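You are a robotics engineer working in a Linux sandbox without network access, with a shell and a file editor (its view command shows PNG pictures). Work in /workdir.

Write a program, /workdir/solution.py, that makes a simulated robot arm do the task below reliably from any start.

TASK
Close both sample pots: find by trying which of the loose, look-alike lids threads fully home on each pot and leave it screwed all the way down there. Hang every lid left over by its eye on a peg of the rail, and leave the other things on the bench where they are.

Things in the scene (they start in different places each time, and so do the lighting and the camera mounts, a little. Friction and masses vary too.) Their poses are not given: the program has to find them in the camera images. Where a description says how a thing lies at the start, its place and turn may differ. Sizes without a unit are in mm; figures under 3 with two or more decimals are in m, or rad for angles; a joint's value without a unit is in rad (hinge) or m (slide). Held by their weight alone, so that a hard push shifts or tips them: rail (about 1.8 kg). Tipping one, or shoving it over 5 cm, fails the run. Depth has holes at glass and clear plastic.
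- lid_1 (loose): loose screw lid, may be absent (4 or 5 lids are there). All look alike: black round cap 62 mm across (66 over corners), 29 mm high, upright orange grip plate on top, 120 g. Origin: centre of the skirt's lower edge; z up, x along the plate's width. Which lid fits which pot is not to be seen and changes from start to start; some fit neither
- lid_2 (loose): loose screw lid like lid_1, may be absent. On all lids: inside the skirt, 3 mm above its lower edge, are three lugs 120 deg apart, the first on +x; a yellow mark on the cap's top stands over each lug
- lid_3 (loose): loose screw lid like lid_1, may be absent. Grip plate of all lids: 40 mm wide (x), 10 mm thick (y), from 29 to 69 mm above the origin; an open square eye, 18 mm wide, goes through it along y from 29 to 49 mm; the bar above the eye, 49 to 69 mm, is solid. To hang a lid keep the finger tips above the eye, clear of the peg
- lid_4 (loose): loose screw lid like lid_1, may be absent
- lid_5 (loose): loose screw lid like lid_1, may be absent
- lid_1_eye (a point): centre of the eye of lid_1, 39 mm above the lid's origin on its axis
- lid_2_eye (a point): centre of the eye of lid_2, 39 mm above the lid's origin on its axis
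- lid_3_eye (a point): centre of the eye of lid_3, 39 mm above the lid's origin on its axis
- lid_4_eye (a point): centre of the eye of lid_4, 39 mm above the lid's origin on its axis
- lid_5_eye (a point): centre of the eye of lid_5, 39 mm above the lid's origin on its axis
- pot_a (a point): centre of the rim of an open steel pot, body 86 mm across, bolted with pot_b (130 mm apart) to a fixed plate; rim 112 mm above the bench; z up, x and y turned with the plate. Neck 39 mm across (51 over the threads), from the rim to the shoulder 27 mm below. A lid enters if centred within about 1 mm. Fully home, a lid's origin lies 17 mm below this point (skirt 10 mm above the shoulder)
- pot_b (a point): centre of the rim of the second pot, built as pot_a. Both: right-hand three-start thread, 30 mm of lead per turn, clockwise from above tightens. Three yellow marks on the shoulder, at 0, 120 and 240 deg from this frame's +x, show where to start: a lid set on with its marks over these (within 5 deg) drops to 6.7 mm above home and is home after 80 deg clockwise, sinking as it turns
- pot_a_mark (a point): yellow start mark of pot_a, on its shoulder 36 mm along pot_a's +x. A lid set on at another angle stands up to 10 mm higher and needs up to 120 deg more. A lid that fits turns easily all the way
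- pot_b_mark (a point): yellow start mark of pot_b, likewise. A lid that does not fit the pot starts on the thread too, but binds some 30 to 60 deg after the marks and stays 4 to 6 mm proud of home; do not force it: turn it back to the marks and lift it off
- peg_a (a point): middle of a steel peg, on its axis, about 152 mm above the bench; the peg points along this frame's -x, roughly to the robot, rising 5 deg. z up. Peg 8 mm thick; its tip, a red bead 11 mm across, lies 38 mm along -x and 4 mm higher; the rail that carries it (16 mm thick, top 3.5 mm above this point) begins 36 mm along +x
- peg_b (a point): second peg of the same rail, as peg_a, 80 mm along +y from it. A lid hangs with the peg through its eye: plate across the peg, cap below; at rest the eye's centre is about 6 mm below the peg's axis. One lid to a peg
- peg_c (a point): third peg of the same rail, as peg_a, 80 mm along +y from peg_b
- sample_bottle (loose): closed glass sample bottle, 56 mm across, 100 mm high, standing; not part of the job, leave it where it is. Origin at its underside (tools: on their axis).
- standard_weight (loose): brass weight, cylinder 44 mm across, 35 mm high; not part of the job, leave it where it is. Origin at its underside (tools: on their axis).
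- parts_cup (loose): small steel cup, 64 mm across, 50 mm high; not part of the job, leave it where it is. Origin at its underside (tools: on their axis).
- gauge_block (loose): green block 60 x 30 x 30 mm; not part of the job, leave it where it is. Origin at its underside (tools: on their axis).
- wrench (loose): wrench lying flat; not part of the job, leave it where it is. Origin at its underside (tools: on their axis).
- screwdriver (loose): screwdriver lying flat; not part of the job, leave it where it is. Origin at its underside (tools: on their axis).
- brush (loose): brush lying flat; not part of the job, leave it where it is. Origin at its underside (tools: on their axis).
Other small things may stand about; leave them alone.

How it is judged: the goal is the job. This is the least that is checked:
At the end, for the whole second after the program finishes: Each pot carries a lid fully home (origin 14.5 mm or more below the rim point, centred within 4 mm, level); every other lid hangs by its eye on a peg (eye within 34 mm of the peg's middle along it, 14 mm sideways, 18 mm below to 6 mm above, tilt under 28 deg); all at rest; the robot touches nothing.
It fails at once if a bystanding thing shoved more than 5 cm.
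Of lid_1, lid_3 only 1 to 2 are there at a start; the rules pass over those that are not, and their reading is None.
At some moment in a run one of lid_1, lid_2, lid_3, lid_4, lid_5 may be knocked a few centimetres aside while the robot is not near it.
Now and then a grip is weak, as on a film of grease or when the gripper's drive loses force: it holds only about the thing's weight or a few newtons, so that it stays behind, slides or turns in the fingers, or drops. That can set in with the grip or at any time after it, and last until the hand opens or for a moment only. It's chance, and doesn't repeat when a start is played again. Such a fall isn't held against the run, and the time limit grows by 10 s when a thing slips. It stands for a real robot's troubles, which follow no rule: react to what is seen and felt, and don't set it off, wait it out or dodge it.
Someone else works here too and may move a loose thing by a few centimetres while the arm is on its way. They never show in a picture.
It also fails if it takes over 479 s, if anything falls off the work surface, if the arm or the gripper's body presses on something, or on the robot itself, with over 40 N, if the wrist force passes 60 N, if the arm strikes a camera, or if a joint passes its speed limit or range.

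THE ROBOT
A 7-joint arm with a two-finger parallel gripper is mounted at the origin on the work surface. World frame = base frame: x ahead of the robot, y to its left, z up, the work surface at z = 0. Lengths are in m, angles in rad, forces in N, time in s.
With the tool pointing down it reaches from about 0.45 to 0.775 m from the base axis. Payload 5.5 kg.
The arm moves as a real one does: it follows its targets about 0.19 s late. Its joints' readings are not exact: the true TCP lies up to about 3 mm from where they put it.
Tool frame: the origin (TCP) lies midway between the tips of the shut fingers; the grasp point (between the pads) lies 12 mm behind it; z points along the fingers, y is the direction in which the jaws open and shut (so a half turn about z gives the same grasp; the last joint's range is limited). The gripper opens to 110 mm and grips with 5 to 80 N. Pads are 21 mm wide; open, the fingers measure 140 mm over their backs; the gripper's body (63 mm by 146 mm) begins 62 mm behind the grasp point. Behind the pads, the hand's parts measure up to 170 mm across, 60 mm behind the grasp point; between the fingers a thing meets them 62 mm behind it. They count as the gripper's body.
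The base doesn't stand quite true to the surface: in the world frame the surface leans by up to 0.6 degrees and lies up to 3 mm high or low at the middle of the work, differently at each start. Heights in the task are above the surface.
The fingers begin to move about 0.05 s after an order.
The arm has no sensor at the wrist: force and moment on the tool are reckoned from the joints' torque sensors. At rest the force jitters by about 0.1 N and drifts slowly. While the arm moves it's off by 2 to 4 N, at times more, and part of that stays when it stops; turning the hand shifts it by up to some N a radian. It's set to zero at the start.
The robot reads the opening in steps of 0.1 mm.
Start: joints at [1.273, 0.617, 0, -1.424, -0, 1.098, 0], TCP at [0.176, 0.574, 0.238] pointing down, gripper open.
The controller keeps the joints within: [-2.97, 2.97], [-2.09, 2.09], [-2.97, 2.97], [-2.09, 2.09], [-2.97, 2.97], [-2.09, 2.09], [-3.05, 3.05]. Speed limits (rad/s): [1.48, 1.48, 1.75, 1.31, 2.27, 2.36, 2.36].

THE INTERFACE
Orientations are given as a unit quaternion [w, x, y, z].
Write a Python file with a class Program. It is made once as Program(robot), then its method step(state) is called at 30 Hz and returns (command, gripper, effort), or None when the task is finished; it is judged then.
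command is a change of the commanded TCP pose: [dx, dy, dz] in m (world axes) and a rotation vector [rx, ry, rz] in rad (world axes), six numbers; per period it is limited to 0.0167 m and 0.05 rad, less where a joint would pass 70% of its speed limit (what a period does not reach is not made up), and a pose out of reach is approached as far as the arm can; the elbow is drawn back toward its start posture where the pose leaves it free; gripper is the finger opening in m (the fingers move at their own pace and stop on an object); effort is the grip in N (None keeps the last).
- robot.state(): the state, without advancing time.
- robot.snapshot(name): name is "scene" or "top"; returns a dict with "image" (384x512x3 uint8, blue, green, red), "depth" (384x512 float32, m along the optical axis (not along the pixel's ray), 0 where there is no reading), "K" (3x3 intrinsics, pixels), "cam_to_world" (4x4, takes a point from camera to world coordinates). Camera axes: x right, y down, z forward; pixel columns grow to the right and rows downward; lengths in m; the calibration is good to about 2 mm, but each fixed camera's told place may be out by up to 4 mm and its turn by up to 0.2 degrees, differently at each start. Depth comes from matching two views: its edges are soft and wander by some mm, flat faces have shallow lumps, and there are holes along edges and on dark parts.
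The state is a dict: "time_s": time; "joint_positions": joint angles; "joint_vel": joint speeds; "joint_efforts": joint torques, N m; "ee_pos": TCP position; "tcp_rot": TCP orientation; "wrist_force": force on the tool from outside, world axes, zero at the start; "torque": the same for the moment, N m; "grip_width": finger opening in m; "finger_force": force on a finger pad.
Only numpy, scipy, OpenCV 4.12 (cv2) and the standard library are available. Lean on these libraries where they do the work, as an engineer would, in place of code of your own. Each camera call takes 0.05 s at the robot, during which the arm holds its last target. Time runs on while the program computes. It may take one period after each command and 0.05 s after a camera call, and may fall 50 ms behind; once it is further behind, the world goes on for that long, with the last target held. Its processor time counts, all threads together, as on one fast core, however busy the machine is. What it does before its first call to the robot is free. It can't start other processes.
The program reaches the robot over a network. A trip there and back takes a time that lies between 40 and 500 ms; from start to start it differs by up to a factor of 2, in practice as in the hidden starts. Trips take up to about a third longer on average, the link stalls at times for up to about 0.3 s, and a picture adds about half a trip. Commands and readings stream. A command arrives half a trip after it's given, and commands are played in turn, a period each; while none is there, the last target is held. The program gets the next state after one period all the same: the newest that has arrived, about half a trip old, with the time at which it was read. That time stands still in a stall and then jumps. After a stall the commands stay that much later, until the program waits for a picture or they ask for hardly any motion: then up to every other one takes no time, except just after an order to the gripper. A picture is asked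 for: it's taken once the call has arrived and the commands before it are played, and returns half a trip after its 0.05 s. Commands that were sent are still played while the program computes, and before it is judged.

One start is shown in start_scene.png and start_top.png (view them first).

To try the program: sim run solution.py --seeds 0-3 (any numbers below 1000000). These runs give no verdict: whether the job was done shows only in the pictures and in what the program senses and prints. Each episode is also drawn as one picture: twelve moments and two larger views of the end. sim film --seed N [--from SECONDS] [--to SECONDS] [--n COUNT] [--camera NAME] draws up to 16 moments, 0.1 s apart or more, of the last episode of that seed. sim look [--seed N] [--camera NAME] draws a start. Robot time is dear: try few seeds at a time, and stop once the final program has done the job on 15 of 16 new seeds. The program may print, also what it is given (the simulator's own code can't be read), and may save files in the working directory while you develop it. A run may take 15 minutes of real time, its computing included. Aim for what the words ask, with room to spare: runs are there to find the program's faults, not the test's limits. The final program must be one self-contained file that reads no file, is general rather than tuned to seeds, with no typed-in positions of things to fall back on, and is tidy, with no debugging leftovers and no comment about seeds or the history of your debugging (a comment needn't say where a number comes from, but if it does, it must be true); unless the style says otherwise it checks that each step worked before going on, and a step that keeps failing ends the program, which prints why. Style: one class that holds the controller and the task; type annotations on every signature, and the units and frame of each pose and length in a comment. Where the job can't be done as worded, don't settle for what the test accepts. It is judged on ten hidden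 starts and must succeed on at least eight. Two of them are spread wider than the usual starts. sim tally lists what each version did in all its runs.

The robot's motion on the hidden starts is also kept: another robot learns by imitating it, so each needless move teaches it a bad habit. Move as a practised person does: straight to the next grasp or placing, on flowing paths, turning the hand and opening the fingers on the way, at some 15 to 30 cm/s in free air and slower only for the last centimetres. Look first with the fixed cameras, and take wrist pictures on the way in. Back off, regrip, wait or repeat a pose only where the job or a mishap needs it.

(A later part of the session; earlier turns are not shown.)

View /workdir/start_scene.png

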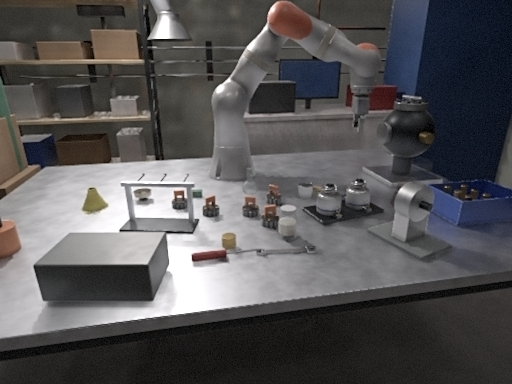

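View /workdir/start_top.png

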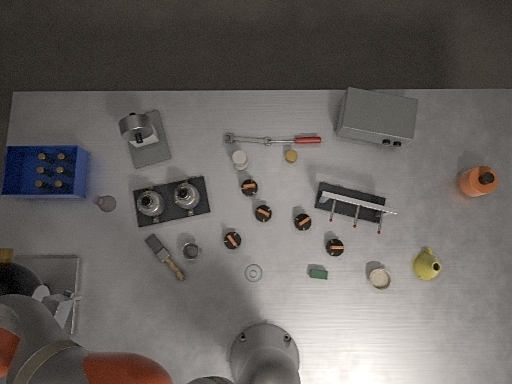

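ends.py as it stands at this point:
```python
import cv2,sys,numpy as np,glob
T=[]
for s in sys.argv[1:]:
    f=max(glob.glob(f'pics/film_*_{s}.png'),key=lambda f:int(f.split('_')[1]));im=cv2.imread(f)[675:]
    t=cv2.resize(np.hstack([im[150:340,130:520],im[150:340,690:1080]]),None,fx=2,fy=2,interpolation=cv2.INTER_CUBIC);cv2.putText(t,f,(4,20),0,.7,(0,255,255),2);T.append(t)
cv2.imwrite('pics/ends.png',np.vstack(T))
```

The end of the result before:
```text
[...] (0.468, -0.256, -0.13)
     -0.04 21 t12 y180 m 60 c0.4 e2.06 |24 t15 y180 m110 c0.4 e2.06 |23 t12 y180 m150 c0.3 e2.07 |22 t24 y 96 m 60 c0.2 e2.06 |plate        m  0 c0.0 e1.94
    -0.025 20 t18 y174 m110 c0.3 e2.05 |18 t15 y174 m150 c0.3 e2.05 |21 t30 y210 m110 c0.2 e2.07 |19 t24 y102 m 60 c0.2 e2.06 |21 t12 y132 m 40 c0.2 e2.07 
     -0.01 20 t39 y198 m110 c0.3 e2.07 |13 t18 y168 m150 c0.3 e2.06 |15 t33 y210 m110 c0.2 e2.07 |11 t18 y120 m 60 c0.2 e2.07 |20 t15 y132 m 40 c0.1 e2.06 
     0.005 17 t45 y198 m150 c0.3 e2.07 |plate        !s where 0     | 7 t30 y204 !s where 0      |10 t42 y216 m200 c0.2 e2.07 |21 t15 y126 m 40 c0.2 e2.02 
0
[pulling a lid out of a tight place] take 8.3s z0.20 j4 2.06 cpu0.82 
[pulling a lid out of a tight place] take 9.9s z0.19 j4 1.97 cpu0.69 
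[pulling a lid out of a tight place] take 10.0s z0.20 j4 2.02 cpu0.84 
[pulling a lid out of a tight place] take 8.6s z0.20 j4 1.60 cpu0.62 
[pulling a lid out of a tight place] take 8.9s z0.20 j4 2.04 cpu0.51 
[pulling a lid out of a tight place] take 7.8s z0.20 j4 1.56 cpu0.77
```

```bash
cd /workdir && cp solution.py final_b.py && sim run solution.py --seeds 28-31 && python3 ends.py 28 29 30 31
```

View /workdir/pics/ends.png

```text
seed 28: ran (88.08 s, 1.97 s of it while the program computed)
  peaks (forces smoothed over 0.04 s; joint_speed as a share of its limit): {'wrist_N': 21.33, 'joint_speed': 0.55}; upsets: ['lid_4 knocked at 48.2 s']
  printed:
       0.7 s  5 lids found
      14.9 s  the grip slipped, taking the lid again
      19.3 s  the lid does not fit pot 0
      29.0 s  pot 1 is closed
      45.6 s  pot 0 is closed
      57.1 s  the lid hangs on peg 0
      67.9 s  the lid hangs on peg 1
      68.5 s  pulling a lid out of a tight place
      84.4 s  the lid hangs on peg 2
      86.7 s  done: both pots are closed and the other lids hang on the rail
seed 29: ran (150.02 s, 3.06 s of it while the program computed)
  peaks (forces smoothed over 0.04 s; joint_speed as a share of its limit): {'wrist_N': 28.77, 'joint_speed': 0.53}; upsets: ['lid_3 knocked at 25.2 s']
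  printed:
       0.8 s  5 lids found
      17.0 s  the lid does not fit pot 0
      25.5 s  the lid does not fit pot 1
      33.5 s  the lid hangs on peg 0
      34.2 s  a lid is 34 mm from where it was
      51.2 s  the lid does not fit pot 0
      59.7 s  the lid does not fit pot 1
      67.1 s  the lid hangs on peg 2
      82.2 s  the lid does not fit pot 0
      90.8 s  the lid does not fit pot 1
      98.6 s  the lid hangs on peg 1
      99.3 s  pulling a lid out of a tight place
     118.9 s  the grip slipped, taking the lid again
     124.8 s  pot 0 is closed
     125.5 s  pulling a lid out of a tight place
     146.2 s  pot 1 is closed
     148.6 s  done: both pots are closed and the other lids hang on the rail
seed 30: ran (83.57 s, 0.79 s of it while the program computed)
  peaks (forces smoothed over 0.04 s; joint_speed as a share of its limit): {'wrist_N': 25.17, 'joint_speed': 0.53}
  printed:
       0.8 s  4 lids found
      15.8 s  the lid does not fit pot 0
      24.4 s  the lid does not fit pot 1
      32.8 s  the lid hangs on peg 0
      49.5 s  pot 0 is closed
      67.1 s  pot 1 is closed
      79.8 s  the lid hangs on peg 1
      82.1 s  done: both pots are closed and the other lids hang on the rail
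seed 31: ran (95.87 s, 1.87 s of it while the program computed)
  peaks (forces smoothed over 0.04 s; joint_speed as a share of its limit): {'wrist_N': 26.36, 'joint_speed': 0.49}; upsets: ['lid_2 was moved 18 mm at 26.1 s', 'lid_5 knocked at 52.6 s']
  printed:
       1.0 s  4 lids found
      21.6 s  pot 0 is closed
      39.6 s  the lid does not fit pot 1
      48.6 s  the lid hangs on peg 0
      49.4 s  a lid is 18 mm from where it was
      68.9 s  pot 1 is closed
      82.0 s  the lid hangs on peg 1
      87.5 s  straightening a lid that hangs askew
      94.4 s  done: both pots are closed and the other lids hang on the rail
seed 28 drawn, picture: /workdir/pics/film_63_28.png
seed 29 drawn, picture: /workdir/pics/film_63_29.png
seed 30 drawn, picture: /workdir/pics/film_63_30.png
seed 31 drawn, picture: /workdir/pics/film_63_31.png
4 run
```

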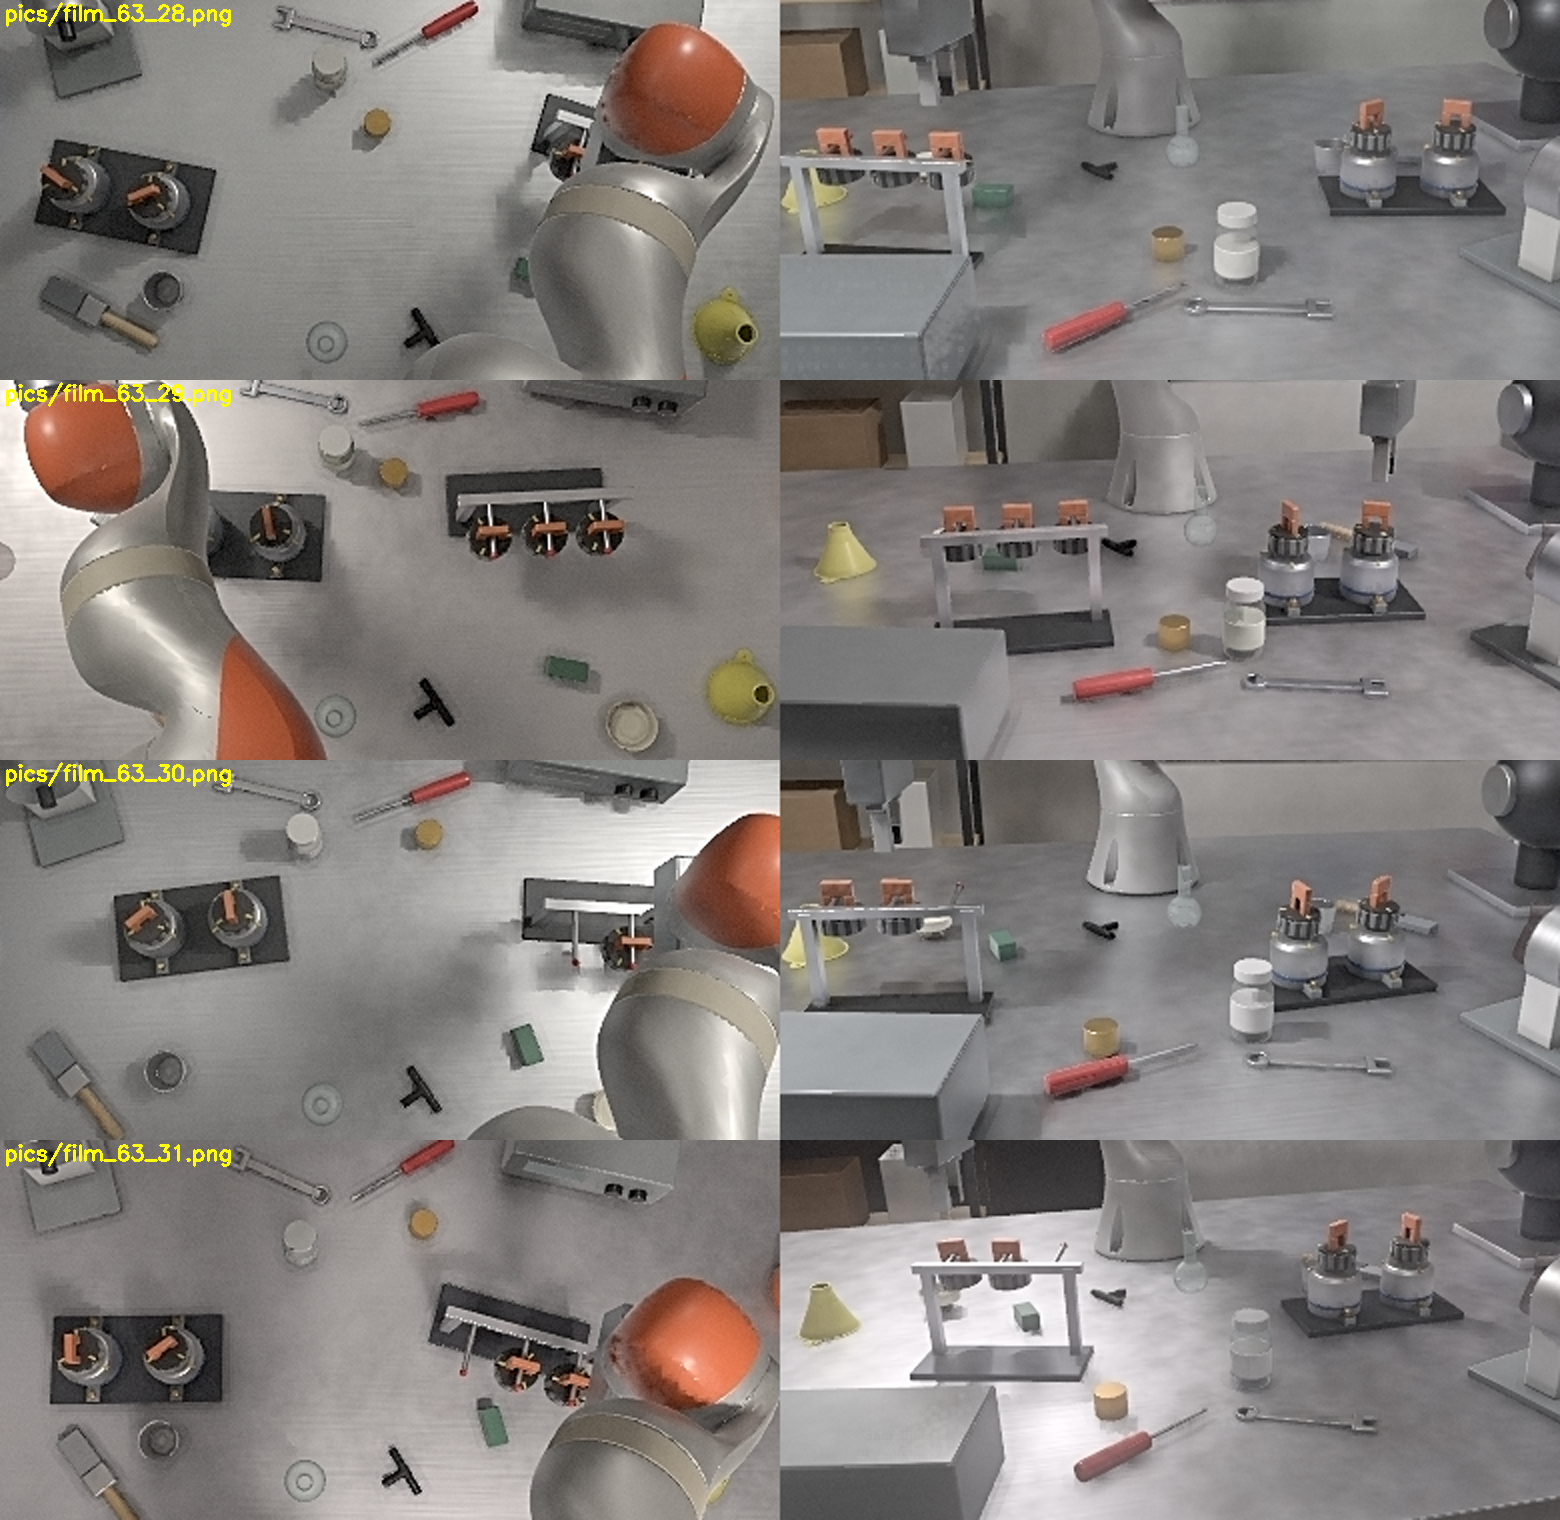

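```bash
cd /workdir && sim run solution.py --seeds 32-35 && python3 ends.py 32 33 34 35
```

View /workdir/pics/ends.png

```text
seed 32: ran (144.86 s, 2.5 s of it while the program computed)
  peaks (forces smoothed over 0.04 s; joint_speed as a share of its limit): {'wrist_N': 27.55, 'joint_speed': 0.5}; upsets: ['lid_4 knocked at 25.4 s']
  printed:
       0.7 s  5 lids found
      16.7 s  the lid does not fit pot 0
      24.8 s  the lid does not fit pot 1
      33.1 s  the lid hangs on peg 0
      33.8 s  a lid is 42 mm from where it was
      50.0 s  the lid does not fit pot 0
      59.2 s  the lid does not fit pot 1
      67.0 s  the lid hangs on peg 1
      82.2 s  the lid does not fit pot 0
      90.1 s  the lid does not fit pot 1
      97.7 s  the lid hangs on peg 2
     117.2 s  pot 0 is closed
     119.1 s  pulling a lid out of a tight place
     141.2 s  pot 1 is closed
     143.4 s  done: both pots are closed and the other lids hang on the rail
seed 33: ran (104.93 s, 2.23 s of it while the program computed)
  peaks (forces smoothed over 0.04 s; joint_speed as a share of its limit): {'wrist_N': 33.21, 'joint_speed': 0.55}; upsets: ['lid_1 was moved 18 mm at 5.4 s', 'lid_1 knocked at 62.9 s']
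  printed:
       1.0 s  5 lids found
      18.0 s  the lid does not fit pot 0
      28.9 s  pot 1 is closed
      29.8 s  a lid is 19 mm from where it was
      47.2 s  the lid does not fit pot 0
      55.0 s  the lid hangs on peg 0
      75.1 s  pot 0 is closed
      76.0 s  a lid is 67 mm from where it was
      89.2 s  the lid hangs on peg 1
     101.0 s  the lid hangs on peg 2
     103.4 s  done: both pots are closed and the other lids hang on the rail
seed 34: ran (96.63 s, 0.97 s of it while the program computed)
  peaks (forces smoothed over 0.04 s; joint_speed as a share of its limit): {'wrist_N': 28.27, 'joint_speed': 0.51}
  printed:
       1.1 s  4 lids found
      19.6 s  the lid does not fit pot 0
      31.3 s  pot 1 is closed
      49.3 s  the lid does not fit pot 0
      58.5 s  the lid hangs on peg 0
      77.7 s  pot 0 is closed
      92.6 s  the lid hangs on peg 1
      95.1 s  done: both pots are closed and the other lids hang on the rail
seed 35: ran (123.23 s, 2.09 s of it while the program computed)
  peaks (forces smoothed over 0.04 s; joint_speed as a share of its limit): {'wrist_N': 30.05, 'joint_speed': 0.55}; upsets: ['lid_1 was moved 22 mm at 4.6 s']
  printed:
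       0.8 s  5 lids found
      18.4 s  pot 0 is closed
      19.1 s  a lid is 22 mm from where it was
      35.1 s  the lid does not fit pot 1
      43.3 s  the lid hangs on peg 0
      60.2 s  the lid does not fit pot 1
      68.3 s  the lid hangs on peg 1
      84.6 s  the lid does not fit pot 1
      92.1 s  the lid hangs on peg 2
      98.7 s  mishap: the lid is not in the hand
     119.5 s  pot 1 is closed
     121.8 s  done: both pots are closed and the other lids hang on the rail
seed 32 drawn, picture: /workdir/pics/film_67_32.png
seed 33 drawn, picture: /workdir/pics/film_67_33.png
seed 34 drawn, picture: /workdir/pics/film_67_34.png
seed 35 drawn, picture: /workdir/pics/film_67_35.png
4 run
```

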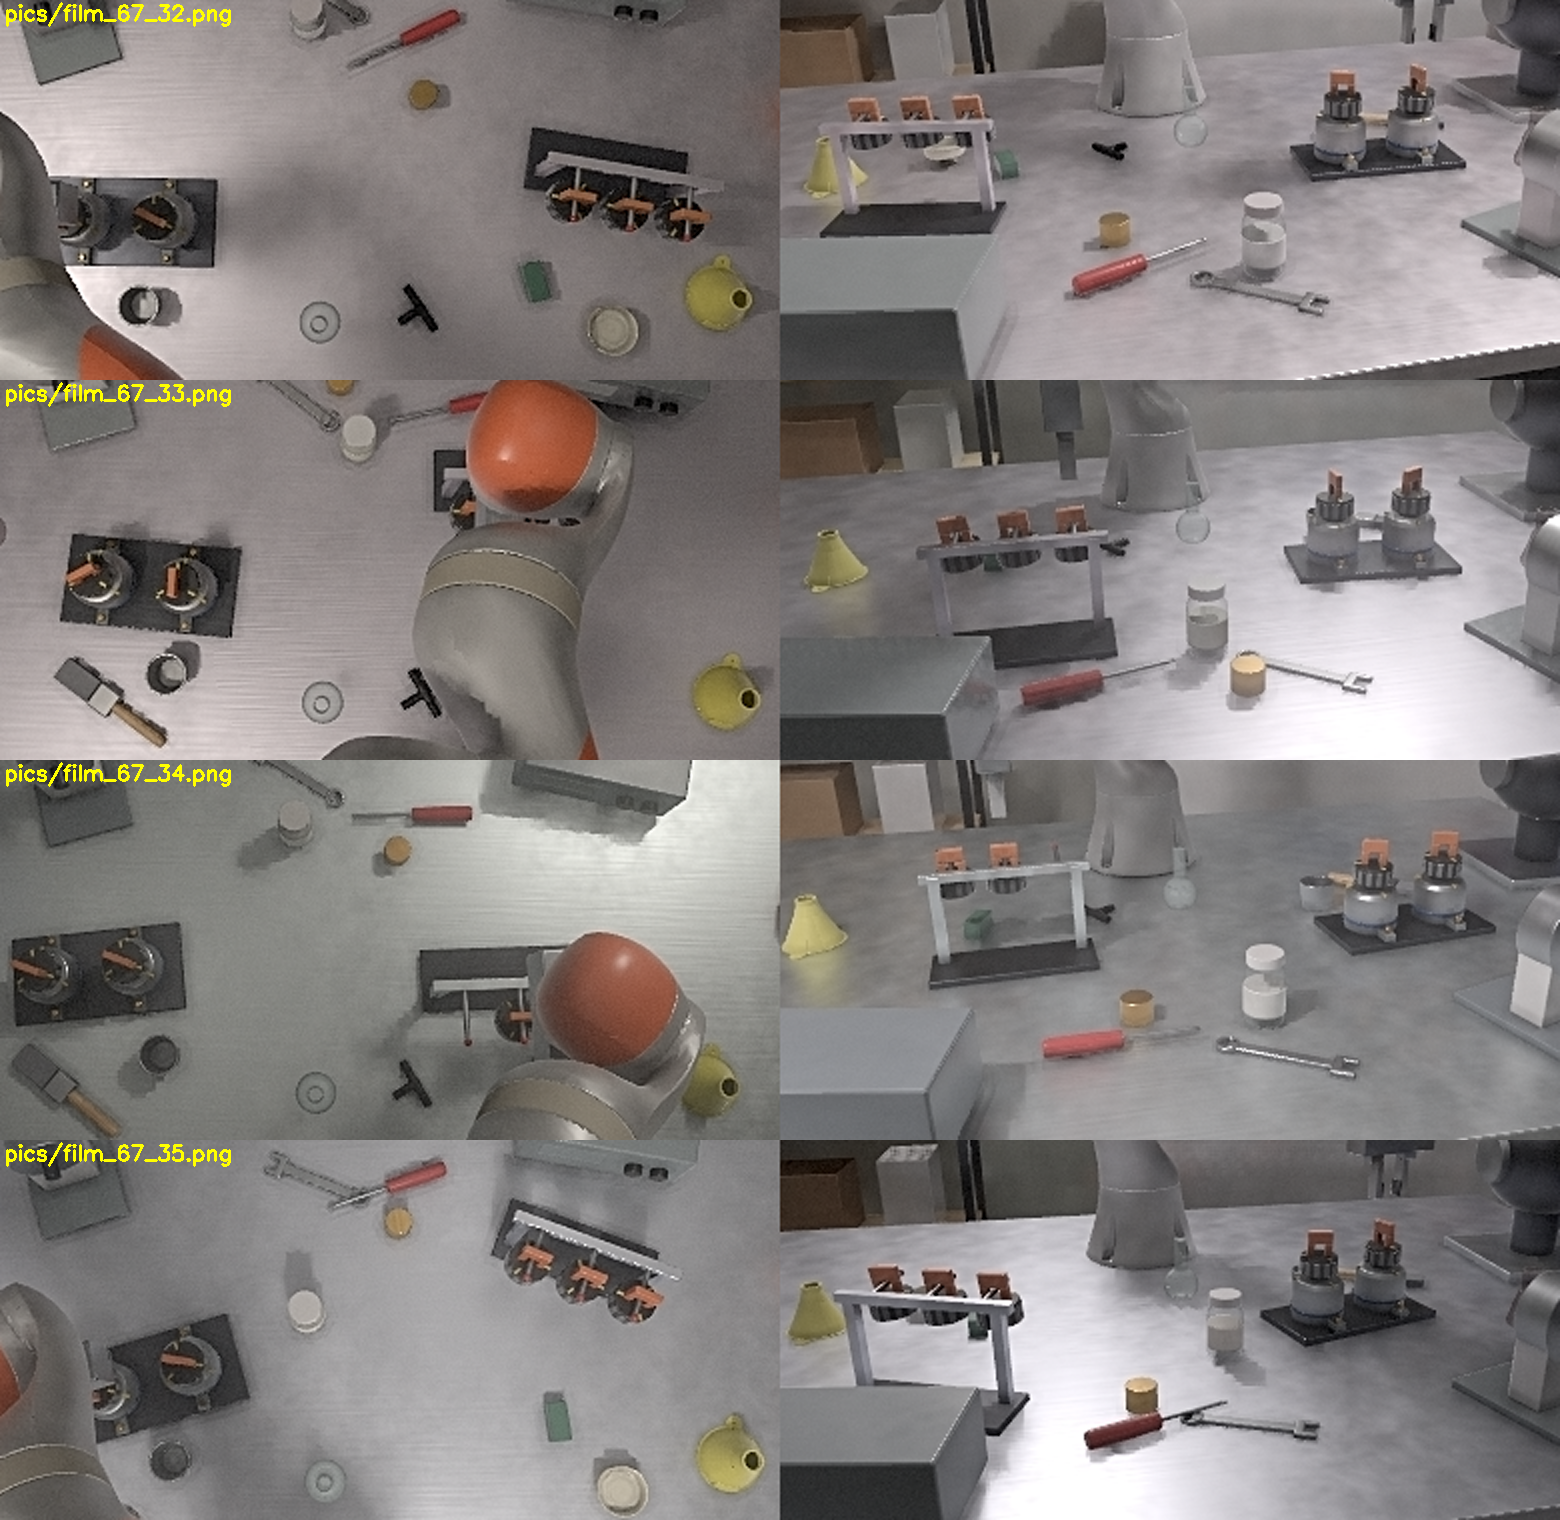

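View /workdir/pics/film_67_35.png

```bash
cd /workdir && sim run solution.py --seeds 36-39 && python3 ends.py 36 37 38 39
```

View /workdir/pics/ends.png

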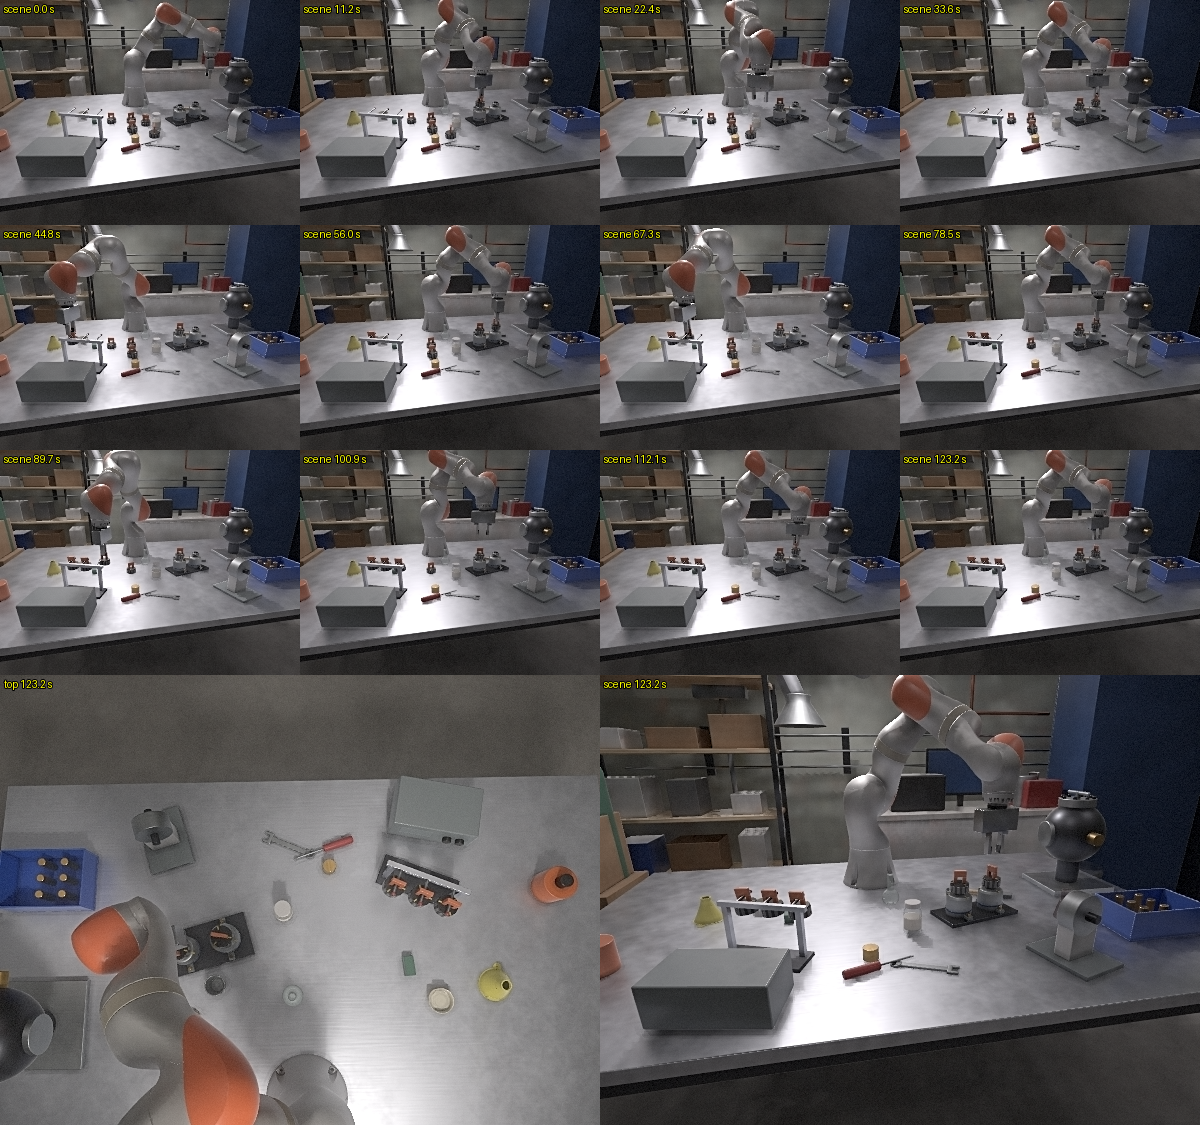

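```text
seed 36: ran (92.89 s, 0.99 s of it while the program computed)
  peaks (forces smoothed over 0.04 s; joint_speed as a share of its limit): {'wrist_N': 28.98, 'joint_speed': 0.46}; upsets: ['lid_3 knocked at 61.2 s']
  printed:
       1.0 s  4 lids found
      20.9 s  pot 0 is closed
      37.1 s  the lid does not fit pot 1
      45.7 s  the lid hangs on peg 0
      62.2 s  the lid does not fit pot 1
      70.7 s  the lid hangs on peg 1
      88.9 s  pot 1 is closed
      91.4 s  done: both pots are closed and the other lids hang on the rail
seed 37: ran (88.73 s, 0.77 s of it while the program computed)
  peaks (forces smoothed over 0.04 s; joint_speed as a share of its limit): {'wrist_N': 22.29, 'joint_speed': 0.55}
  printed:
       0.7 s  4 lids found
      16.0 s  the lid does not fit pot 0
      24.0 s  the lid does not fit pot 1
      31.0 s  the lid hangs on peg 0
      46.9 s  pot 0 is closed
      61.9 s  the lid does not fit pot 1
      68.7 s  the lid hangs on peg 1
      85.1 s  pot 1 is closed
      87.3 s  done: both pots are closed and the other lids hang on the rail
seed 38: ran (87.13 s, 1.32 s of it while the program computed)
  peaks (forces smoothed over 0.04 s; joint_speed as a share of its limit): {'wrist_N': 23.59, 'joint_speed': 0.48}; upsets: ['lid_1 was moved 34 mm at 4.5 s']
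  printed:
       0.9 s  5 lids found
      18.4 s  the lid does not fit pot 0
      29.2 s  pot 1 is closed
      30.0 s  a lid is 33 mm from where it was
      48.1 s  pot 0 is closed
      59.6 s  the lid hangs on peg 0
      71.8 s  the lid hangs on peg 1
      83.3 s  the lid hangs on peg 2
      85.7 s  done: both pots are closed and the other lids hang on the rail
seed 39: ran (125.39 s, 1.64 s of it while the program computed)
  peaks (forces smoothed over 0.04 s; joint_speed as a share of its limit): {'wrist_N': 26.64, 'joint_speed': 0.54}
  printed:
       1.0 s  5 lids found
      16.2 s  the grip slipped, taking the lid again
      20.7 s  the lid does not fit pot 0
      29.3 s  the lid does not fit pot 1
      38.3 s  the lid hangs on peg 0
      54.7 s  the lid does not fit pot 0
      63.5 s  the lid does not fit pot 1
      72.5 s  the lid hangs on peg 1
      90.7 s  pot 0 is closed
     108.3 s  pot 1 is closed
     121.5 s  the lid hangs on peg 2
     123.9 s  done: both pots are closed and the other lids hang on the rail
seed 36 drawn, picture: /workdir/pics/film_71_36.png
seed 37 drawn, picture: /workdir/pics/film_71_37.png
seed 38 drawn, picture: /workdir/pics/film_71_38.png
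seed 39 drawn, picture: /workdir/pics/film_71_39.png
4 run
```

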